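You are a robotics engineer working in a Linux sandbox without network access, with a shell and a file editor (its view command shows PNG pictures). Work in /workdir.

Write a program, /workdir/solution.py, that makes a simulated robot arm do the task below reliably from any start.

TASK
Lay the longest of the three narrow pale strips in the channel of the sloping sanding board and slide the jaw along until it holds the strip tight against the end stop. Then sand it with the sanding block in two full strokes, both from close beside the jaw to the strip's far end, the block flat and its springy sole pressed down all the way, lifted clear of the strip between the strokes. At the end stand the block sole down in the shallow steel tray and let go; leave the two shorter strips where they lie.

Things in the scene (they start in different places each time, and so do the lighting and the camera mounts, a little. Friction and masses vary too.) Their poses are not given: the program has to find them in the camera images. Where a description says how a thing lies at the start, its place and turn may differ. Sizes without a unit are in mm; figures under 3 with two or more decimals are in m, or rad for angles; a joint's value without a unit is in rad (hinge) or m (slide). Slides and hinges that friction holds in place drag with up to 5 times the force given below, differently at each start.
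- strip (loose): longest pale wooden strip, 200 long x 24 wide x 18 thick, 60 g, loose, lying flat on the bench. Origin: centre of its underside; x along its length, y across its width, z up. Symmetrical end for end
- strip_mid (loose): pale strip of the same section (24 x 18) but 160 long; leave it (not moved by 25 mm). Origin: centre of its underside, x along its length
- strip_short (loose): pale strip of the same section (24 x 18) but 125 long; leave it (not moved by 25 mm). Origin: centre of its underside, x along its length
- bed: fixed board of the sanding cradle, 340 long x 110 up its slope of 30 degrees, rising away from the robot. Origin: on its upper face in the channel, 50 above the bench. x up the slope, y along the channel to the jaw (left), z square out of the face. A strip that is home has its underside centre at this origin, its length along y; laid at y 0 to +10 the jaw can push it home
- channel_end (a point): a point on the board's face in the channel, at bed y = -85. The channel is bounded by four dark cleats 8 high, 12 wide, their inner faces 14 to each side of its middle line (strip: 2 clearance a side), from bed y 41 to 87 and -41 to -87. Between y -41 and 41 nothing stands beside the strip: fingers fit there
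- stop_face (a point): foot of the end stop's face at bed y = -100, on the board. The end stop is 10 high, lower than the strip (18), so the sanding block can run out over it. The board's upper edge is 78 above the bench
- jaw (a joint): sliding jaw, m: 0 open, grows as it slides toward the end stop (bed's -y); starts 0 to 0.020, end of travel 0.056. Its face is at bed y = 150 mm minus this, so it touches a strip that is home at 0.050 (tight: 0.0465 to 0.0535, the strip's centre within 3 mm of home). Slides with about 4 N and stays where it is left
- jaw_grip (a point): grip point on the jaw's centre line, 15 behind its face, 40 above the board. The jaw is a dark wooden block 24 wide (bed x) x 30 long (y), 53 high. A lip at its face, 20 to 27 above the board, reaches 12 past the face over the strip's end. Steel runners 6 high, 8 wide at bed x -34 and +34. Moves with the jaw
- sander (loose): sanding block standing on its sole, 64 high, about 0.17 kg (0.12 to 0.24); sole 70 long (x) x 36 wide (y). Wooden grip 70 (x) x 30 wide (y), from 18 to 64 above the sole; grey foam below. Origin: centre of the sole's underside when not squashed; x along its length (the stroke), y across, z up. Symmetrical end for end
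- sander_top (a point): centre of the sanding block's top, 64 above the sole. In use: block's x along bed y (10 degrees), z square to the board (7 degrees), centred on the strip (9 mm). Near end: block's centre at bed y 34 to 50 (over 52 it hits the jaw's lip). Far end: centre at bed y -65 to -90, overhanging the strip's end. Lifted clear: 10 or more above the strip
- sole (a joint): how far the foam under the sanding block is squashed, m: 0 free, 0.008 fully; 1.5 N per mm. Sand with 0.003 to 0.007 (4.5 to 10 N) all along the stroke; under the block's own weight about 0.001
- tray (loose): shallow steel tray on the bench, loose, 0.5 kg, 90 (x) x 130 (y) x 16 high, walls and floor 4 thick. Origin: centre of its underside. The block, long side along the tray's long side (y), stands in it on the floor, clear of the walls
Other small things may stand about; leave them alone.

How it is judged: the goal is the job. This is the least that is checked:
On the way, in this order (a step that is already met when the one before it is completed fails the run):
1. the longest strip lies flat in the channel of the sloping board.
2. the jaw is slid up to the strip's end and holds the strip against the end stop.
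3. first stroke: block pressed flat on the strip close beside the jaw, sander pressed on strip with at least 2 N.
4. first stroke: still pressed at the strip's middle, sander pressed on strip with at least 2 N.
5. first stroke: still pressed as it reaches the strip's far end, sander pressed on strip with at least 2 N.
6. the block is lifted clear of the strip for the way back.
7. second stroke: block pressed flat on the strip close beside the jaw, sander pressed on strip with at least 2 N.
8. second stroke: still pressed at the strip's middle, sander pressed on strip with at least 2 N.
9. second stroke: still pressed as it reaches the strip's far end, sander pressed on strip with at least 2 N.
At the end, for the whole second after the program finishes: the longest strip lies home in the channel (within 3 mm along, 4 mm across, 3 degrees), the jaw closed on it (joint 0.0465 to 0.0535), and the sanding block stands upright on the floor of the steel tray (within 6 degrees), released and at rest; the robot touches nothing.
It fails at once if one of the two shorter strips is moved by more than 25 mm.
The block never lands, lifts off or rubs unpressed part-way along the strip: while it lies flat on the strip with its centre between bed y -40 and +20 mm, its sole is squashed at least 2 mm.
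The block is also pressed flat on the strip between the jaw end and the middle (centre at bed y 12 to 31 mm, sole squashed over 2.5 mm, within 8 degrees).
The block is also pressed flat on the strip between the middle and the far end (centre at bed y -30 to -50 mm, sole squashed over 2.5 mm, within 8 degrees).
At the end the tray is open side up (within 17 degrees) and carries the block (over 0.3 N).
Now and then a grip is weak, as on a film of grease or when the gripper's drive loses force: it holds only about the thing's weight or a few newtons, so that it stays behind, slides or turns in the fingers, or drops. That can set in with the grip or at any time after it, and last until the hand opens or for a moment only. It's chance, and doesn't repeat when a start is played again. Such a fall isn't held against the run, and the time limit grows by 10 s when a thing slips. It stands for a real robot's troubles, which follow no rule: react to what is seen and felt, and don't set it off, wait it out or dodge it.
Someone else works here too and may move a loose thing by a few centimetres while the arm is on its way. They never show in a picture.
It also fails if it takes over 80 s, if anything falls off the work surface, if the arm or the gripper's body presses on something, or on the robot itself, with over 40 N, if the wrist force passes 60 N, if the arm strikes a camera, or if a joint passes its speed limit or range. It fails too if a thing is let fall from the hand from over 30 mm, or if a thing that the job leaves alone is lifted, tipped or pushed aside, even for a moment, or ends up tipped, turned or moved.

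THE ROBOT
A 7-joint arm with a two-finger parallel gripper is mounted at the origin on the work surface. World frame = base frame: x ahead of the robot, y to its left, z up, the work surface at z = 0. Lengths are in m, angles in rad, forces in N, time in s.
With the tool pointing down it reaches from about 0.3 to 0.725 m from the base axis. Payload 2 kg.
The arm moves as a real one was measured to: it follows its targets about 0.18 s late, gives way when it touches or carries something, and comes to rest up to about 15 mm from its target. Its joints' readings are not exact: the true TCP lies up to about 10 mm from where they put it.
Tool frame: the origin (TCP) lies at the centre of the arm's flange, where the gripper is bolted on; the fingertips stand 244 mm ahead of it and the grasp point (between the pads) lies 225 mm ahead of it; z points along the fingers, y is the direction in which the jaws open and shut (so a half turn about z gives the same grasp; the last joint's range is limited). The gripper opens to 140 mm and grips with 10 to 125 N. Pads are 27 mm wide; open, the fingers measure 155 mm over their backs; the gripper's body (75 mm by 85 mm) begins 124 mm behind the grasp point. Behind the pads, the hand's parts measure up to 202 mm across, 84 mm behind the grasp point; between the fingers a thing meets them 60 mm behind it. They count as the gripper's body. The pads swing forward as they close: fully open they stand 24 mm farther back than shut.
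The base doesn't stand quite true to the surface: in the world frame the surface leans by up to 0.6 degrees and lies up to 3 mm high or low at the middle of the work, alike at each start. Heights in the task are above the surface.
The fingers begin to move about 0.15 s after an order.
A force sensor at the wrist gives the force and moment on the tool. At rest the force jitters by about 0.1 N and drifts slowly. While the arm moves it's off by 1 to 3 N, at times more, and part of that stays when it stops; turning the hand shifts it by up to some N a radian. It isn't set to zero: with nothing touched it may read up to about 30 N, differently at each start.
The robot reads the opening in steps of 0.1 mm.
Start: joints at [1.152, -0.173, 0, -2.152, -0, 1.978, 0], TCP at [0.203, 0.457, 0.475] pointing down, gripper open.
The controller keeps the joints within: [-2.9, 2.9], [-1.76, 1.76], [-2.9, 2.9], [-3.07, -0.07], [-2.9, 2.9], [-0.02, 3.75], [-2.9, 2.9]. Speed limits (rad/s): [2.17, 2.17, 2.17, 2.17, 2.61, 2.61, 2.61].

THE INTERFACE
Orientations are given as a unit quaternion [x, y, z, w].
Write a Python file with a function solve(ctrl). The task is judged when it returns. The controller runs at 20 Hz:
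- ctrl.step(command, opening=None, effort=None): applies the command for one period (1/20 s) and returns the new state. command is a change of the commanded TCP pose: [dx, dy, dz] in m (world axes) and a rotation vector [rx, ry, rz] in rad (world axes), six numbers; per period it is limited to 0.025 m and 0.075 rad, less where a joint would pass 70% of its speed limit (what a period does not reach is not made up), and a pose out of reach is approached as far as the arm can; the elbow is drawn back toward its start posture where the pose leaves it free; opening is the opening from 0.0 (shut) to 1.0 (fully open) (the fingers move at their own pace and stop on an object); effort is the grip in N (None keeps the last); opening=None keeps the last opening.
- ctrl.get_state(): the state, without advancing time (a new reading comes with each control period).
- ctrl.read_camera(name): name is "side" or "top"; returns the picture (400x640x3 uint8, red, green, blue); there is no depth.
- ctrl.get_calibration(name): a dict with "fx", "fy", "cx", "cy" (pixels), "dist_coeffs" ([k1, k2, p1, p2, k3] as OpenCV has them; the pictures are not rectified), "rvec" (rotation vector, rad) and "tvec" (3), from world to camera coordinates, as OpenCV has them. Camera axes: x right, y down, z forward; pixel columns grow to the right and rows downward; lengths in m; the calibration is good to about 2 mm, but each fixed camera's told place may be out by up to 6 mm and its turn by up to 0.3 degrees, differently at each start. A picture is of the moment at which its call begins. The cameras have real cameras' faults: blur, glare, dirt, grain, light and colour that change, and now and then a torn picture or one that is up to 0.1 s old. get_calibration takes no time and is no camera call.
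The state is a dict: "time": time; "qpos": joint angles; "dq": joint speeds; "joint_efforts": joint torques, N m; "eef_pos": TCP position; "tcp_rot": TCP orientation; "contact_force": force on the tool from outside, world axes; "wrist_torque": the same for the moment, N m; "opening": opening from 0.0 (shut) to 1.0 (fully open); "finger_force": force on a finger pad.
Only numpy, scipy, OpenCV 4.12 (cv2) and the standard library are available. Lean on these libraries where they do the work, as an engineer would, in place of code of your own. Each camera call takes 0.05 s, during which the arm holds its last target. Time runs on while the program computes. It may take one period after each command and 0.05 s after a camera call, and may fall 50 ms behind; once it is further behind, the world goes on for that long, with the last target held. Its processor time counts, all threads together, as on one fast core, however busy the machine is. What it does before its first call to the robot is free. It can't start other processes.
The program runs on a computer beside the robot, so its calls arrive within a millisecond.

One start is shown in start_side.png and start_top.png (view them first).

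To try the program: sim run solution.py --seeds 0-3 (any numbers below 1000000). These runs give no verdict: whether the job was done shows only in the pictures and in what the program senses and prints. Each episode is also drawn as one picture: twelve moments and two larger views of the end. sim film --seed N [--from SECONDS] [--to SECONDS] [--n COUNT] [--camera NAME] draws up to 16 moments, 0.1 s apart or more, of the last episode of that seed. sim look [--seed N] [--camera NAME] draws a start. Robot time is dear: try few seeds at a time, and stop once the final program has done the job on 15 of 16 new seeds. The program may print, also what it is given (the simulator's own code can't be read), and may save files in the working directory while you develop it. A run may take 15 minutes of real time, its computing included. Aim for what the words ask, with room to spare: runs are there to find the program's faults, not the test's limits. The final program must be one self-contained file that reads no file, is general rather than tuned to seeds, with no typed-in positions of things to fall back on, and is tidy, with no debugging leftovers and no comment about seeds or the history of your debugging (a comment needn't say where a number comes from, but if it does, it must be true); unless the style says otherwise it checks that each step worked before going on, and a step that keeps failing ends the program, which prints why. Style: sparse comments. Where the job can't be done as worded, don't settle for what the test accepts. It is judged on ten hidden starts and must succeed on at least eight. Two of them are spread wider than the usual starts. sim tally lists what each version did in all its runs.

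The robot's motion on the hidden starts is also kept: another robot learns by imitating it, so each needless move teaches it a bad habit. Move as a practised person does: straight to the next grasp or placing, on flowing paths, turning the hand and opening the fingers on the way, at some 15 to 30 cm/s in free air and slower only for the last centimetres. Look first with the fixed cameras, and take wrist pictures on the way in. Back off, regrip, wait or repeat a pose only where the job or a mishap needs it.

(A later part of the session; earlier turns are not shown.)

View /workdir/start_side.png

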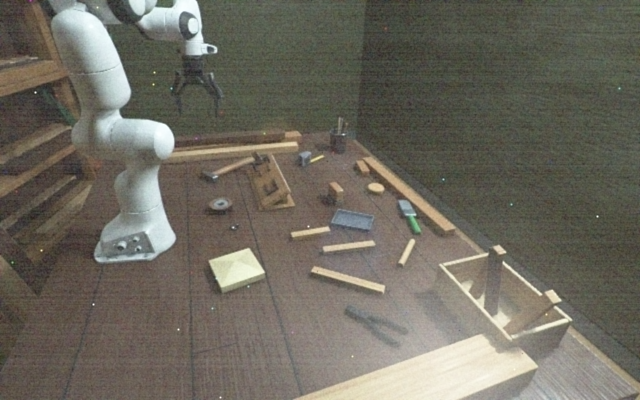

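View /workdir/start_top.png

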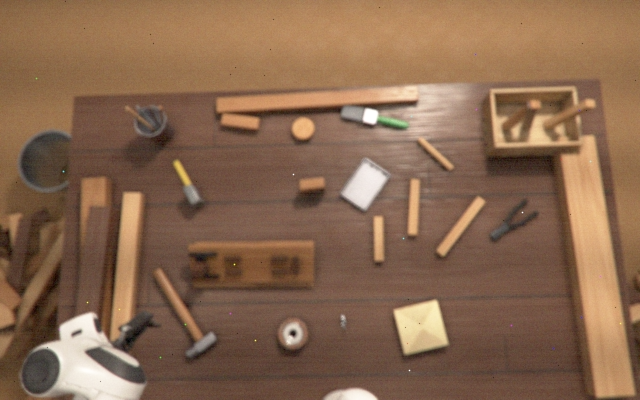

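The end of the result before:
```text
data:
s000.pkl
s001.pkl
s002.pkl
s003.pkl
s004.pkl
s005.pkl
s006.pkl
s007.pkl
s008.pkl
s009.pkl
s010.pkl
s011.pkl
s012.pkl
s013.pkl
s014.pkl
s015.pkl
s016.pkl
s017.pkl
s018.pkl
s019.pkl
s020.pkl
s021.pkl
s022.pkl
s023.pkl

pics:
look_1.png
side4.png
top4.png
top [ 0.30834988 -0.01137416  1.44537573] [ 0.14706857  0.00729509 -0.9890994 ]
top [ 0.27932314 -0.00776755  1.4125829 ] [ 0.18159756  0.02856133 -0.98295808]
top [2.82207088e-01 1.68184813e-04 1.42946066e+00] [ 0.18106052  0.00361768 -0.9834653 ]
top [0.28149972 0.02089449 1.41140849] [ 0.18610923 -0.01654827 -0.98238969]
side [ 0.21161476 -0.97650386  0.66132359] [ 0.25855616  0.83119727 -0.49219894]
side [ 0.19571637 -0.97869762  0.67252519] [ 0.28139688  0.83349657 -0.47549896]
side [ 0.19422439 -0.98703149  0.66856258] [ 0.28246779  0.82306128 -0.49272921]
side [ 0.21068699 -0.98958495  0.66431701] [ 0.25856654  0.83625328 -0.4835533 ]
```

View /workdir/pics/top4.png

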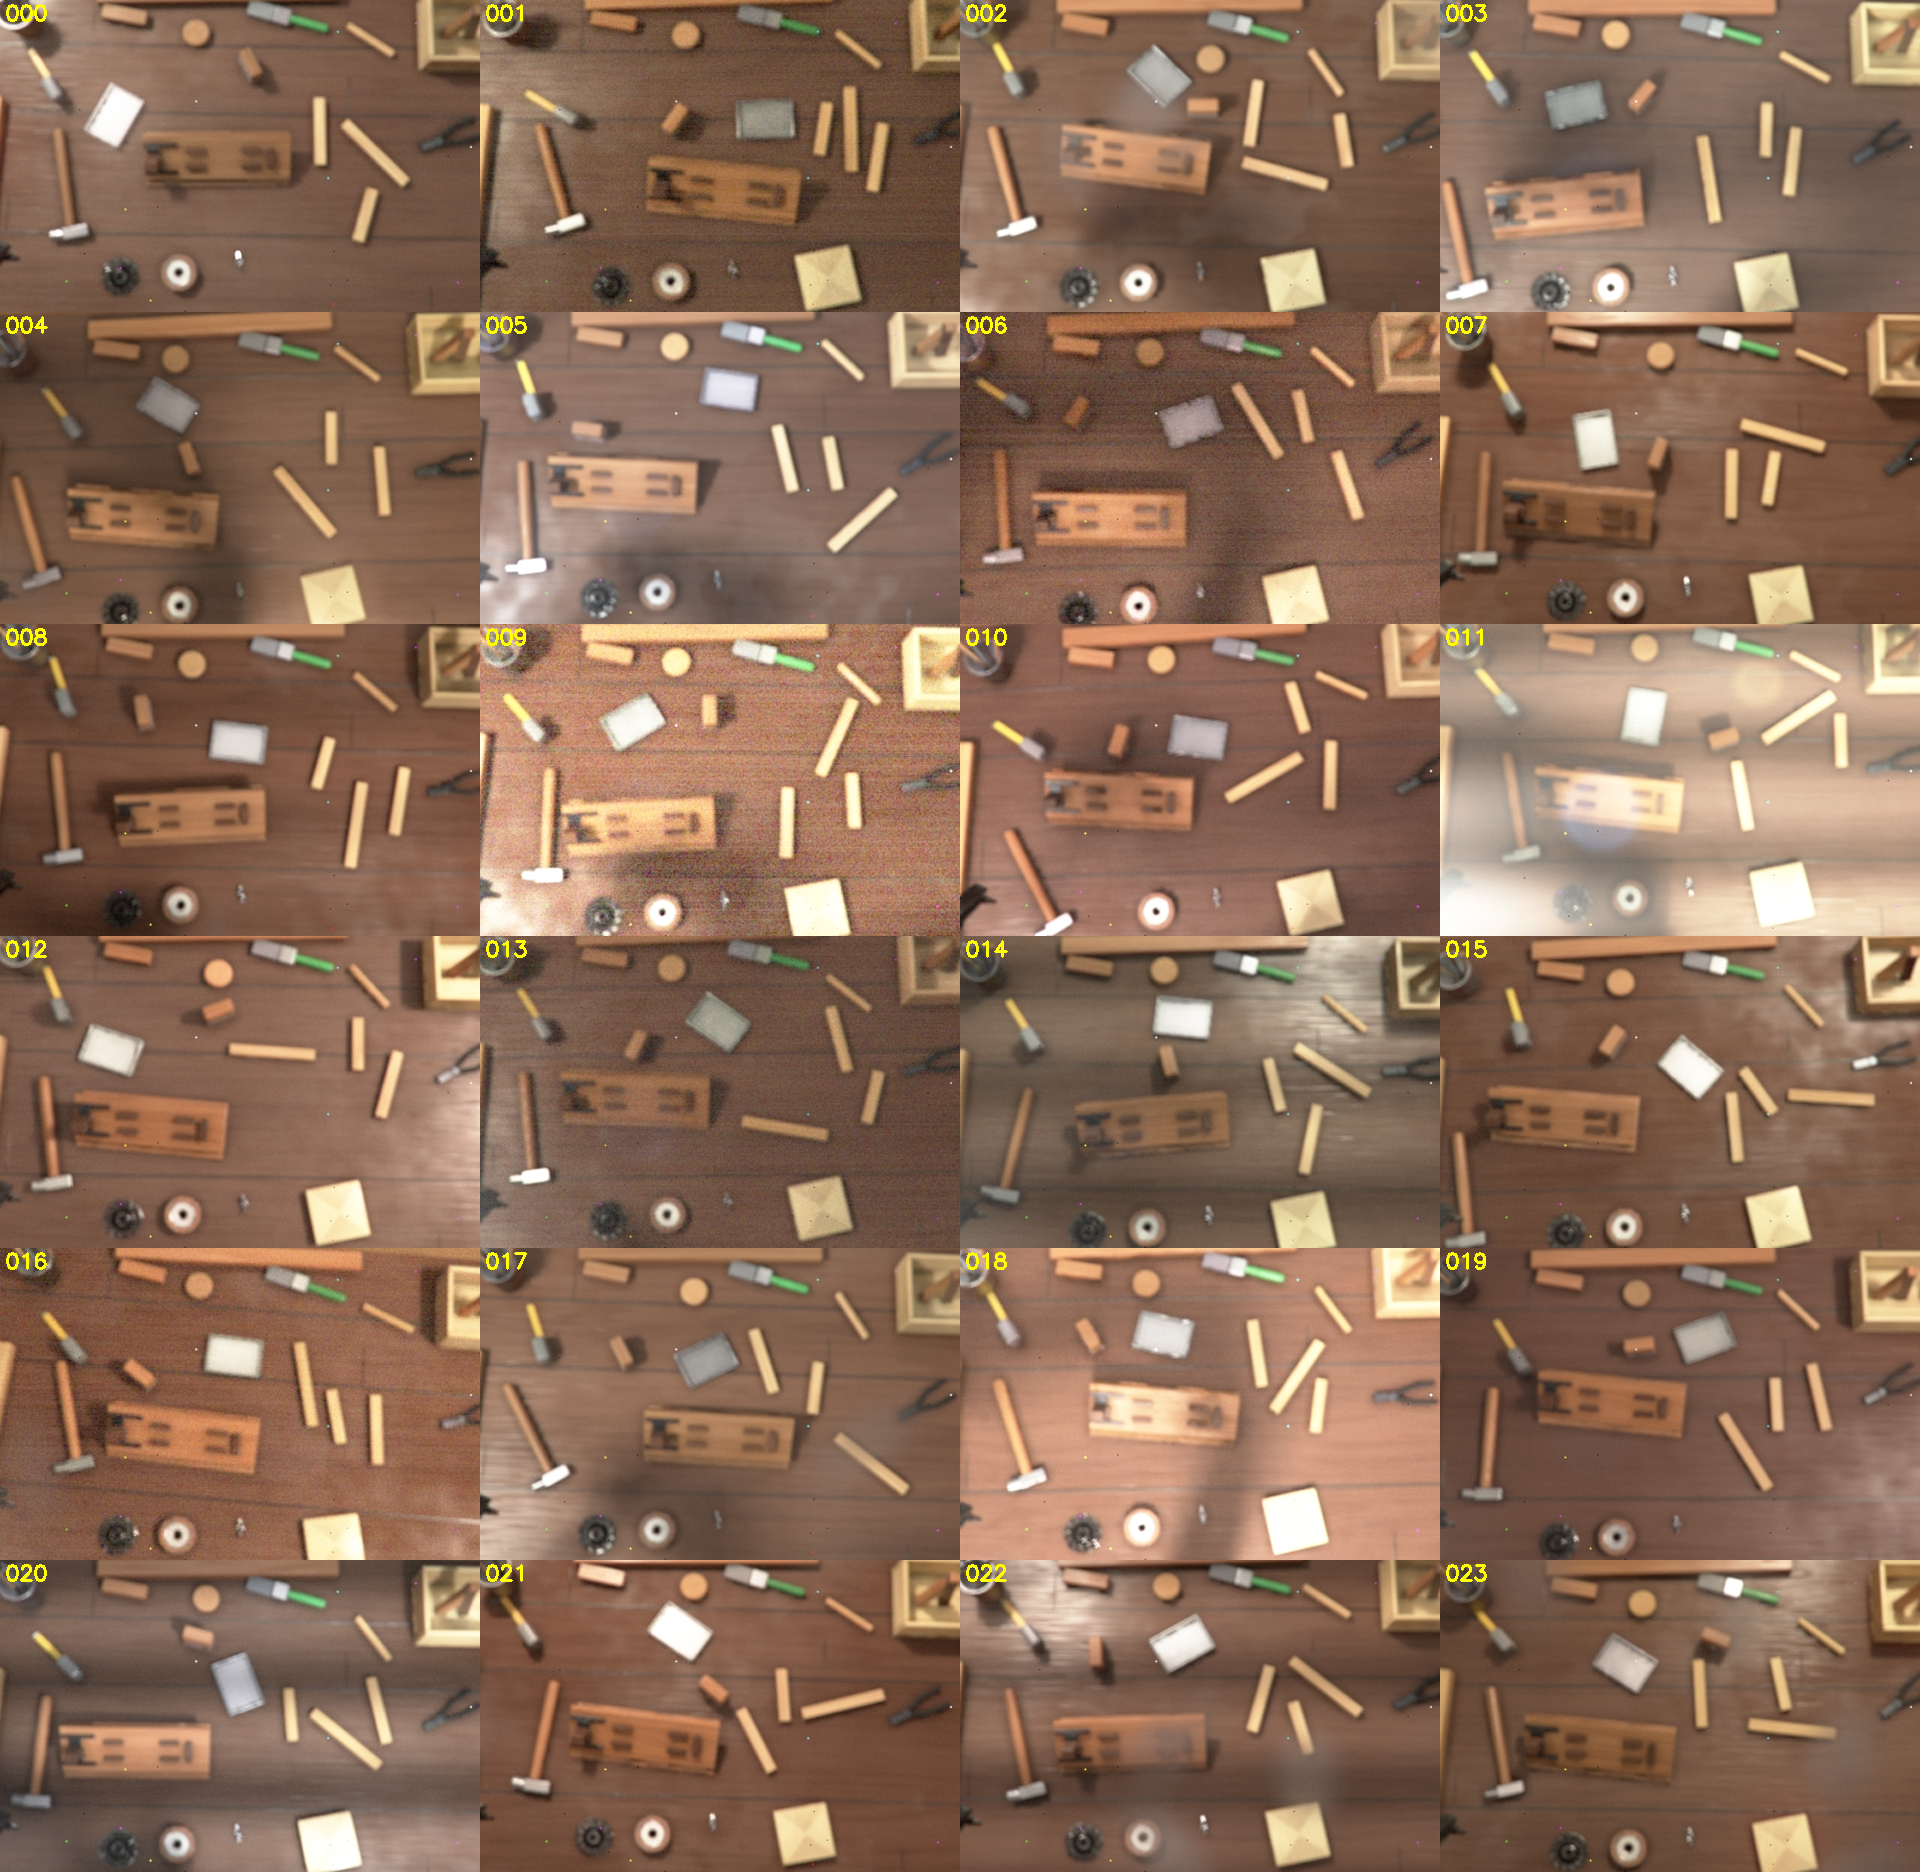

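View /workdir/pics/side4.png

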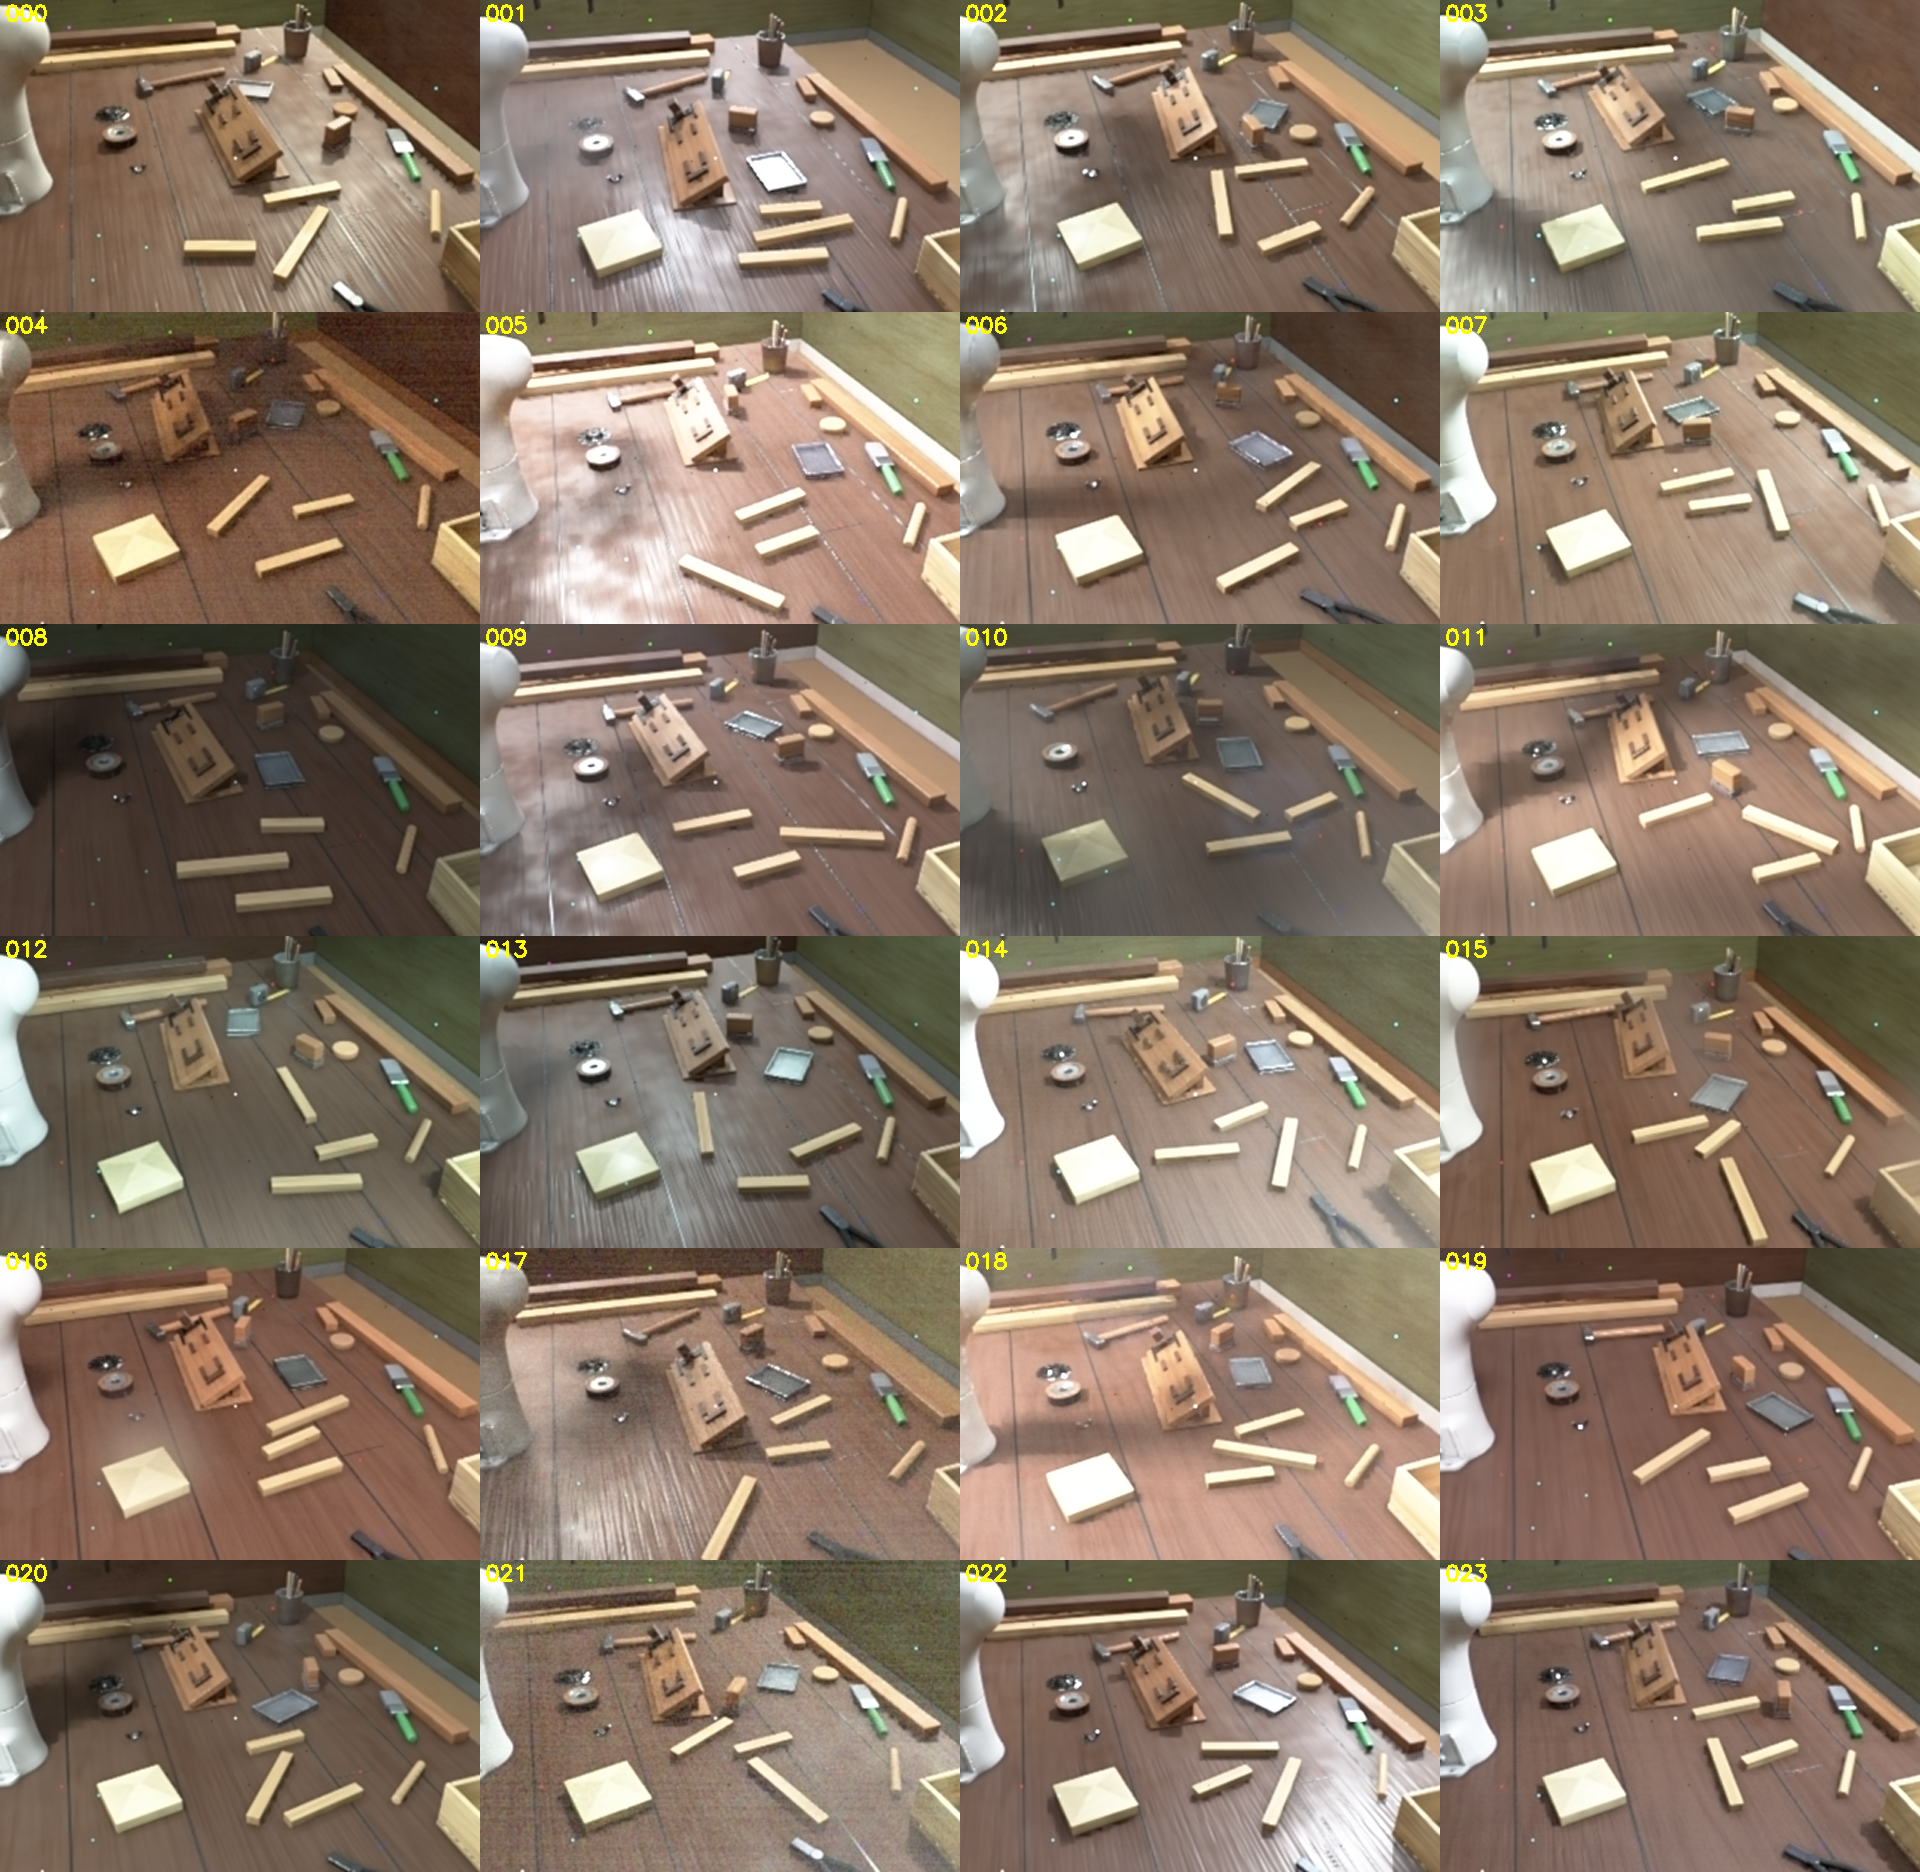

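```bash
cd /workdir; cat > dev/v2.py <<'E'
import pickle,glob,cv2,numpy as np
ims=[]
for s,n,b in[(1,'side',(250,170,350,270)),(0,'side',(265,160,365,260)),(1,'top',(260,200,410,300)),(5,'top',(175,190,325,290))]:
    d=pickle.load(open(f'data/s{s:03d}.pkl','rb'))
    im=np.mean(d[n],0).astype(np.uint8)[b[1]:b[3],b[0]:b[2],::-1]
    ims.append(cv2.resize(im,(900,900 if n=='side' else 600),interpolation=cv2.INTER_CUBIC))
cv2.imwrite('pics/a.png',np.vstack([np.hstack(ims[:2]),np.hstack(ims[2:])]))
rows=[]
for s in (0,6,7,9,11,13,14,22):
    d=pickle.load(open(f'data/s{s:03d}.pkl','rb'))
    im=cv2.medianBlur(d['top'][0],3)[90:350,130:530].astype(np.float32)
    im=cv2.GaussianBlur(im,(0,0),1);L=np.log(im+8)
    fs=[L[...,1],L[...,0]-L[...,2],im[...,0]-im[...,2],L[...,1]-L[...,2]]
    rows.append(np.hstack([np.clip((f-np.median(f))/f.std()*45+110,0,255) for f in fs]))
cv2.imwrite('pics/b.png',np.vstack(rows).astype(np.uint8))
E
python3 dev/v2.py
```

View /workdir/pics/a.png

View /workdir/pics/b.png

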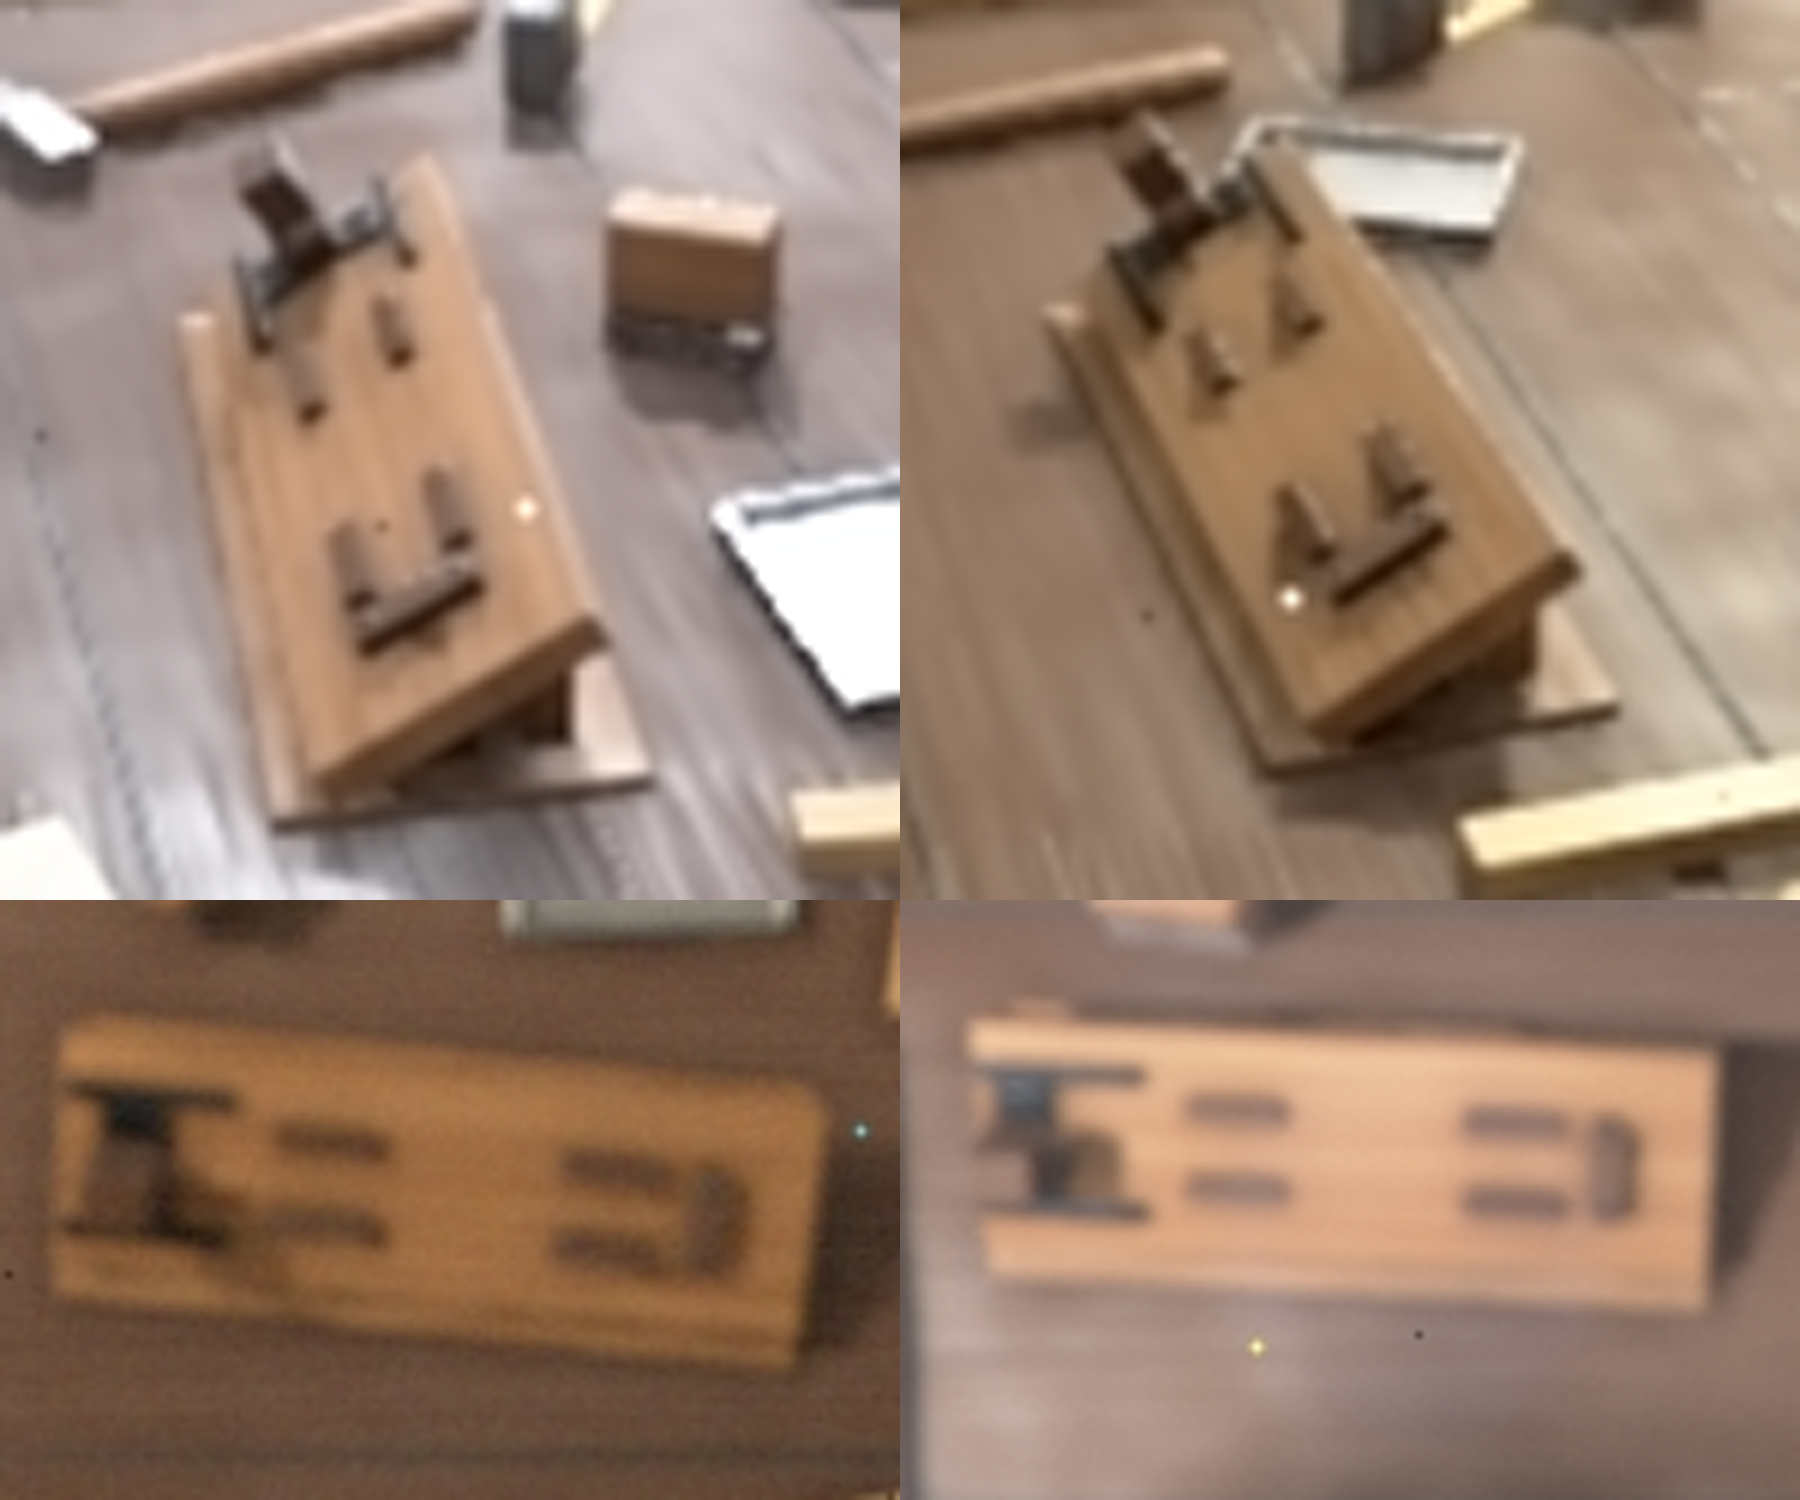

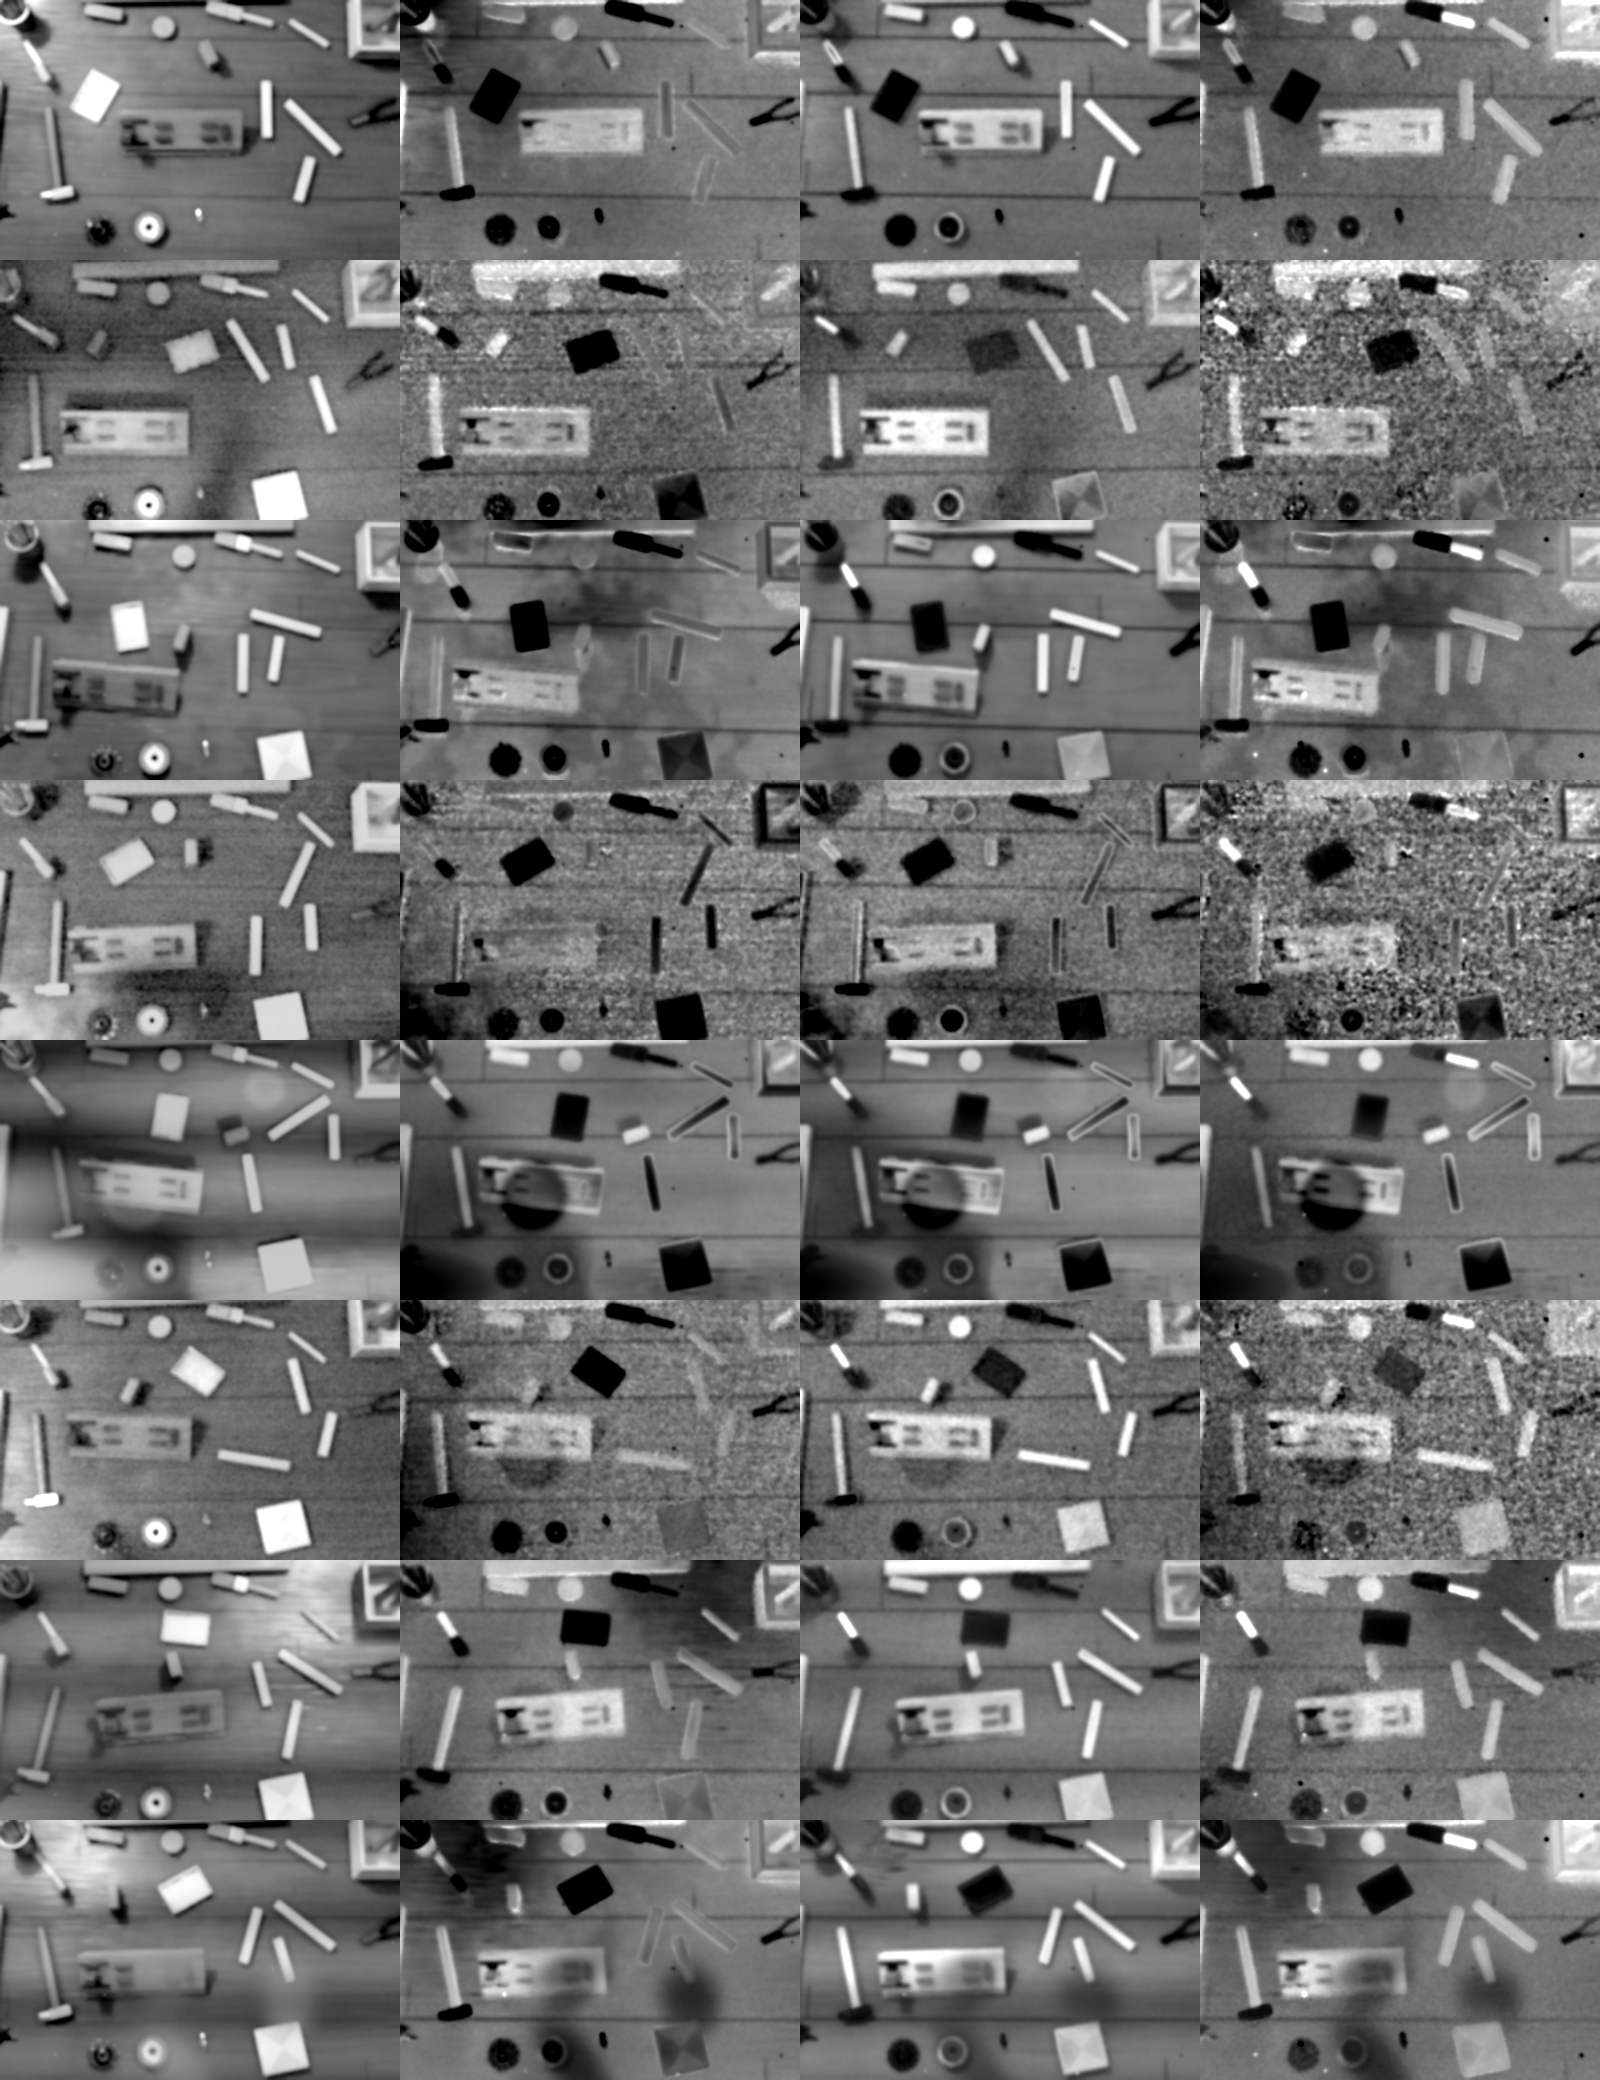

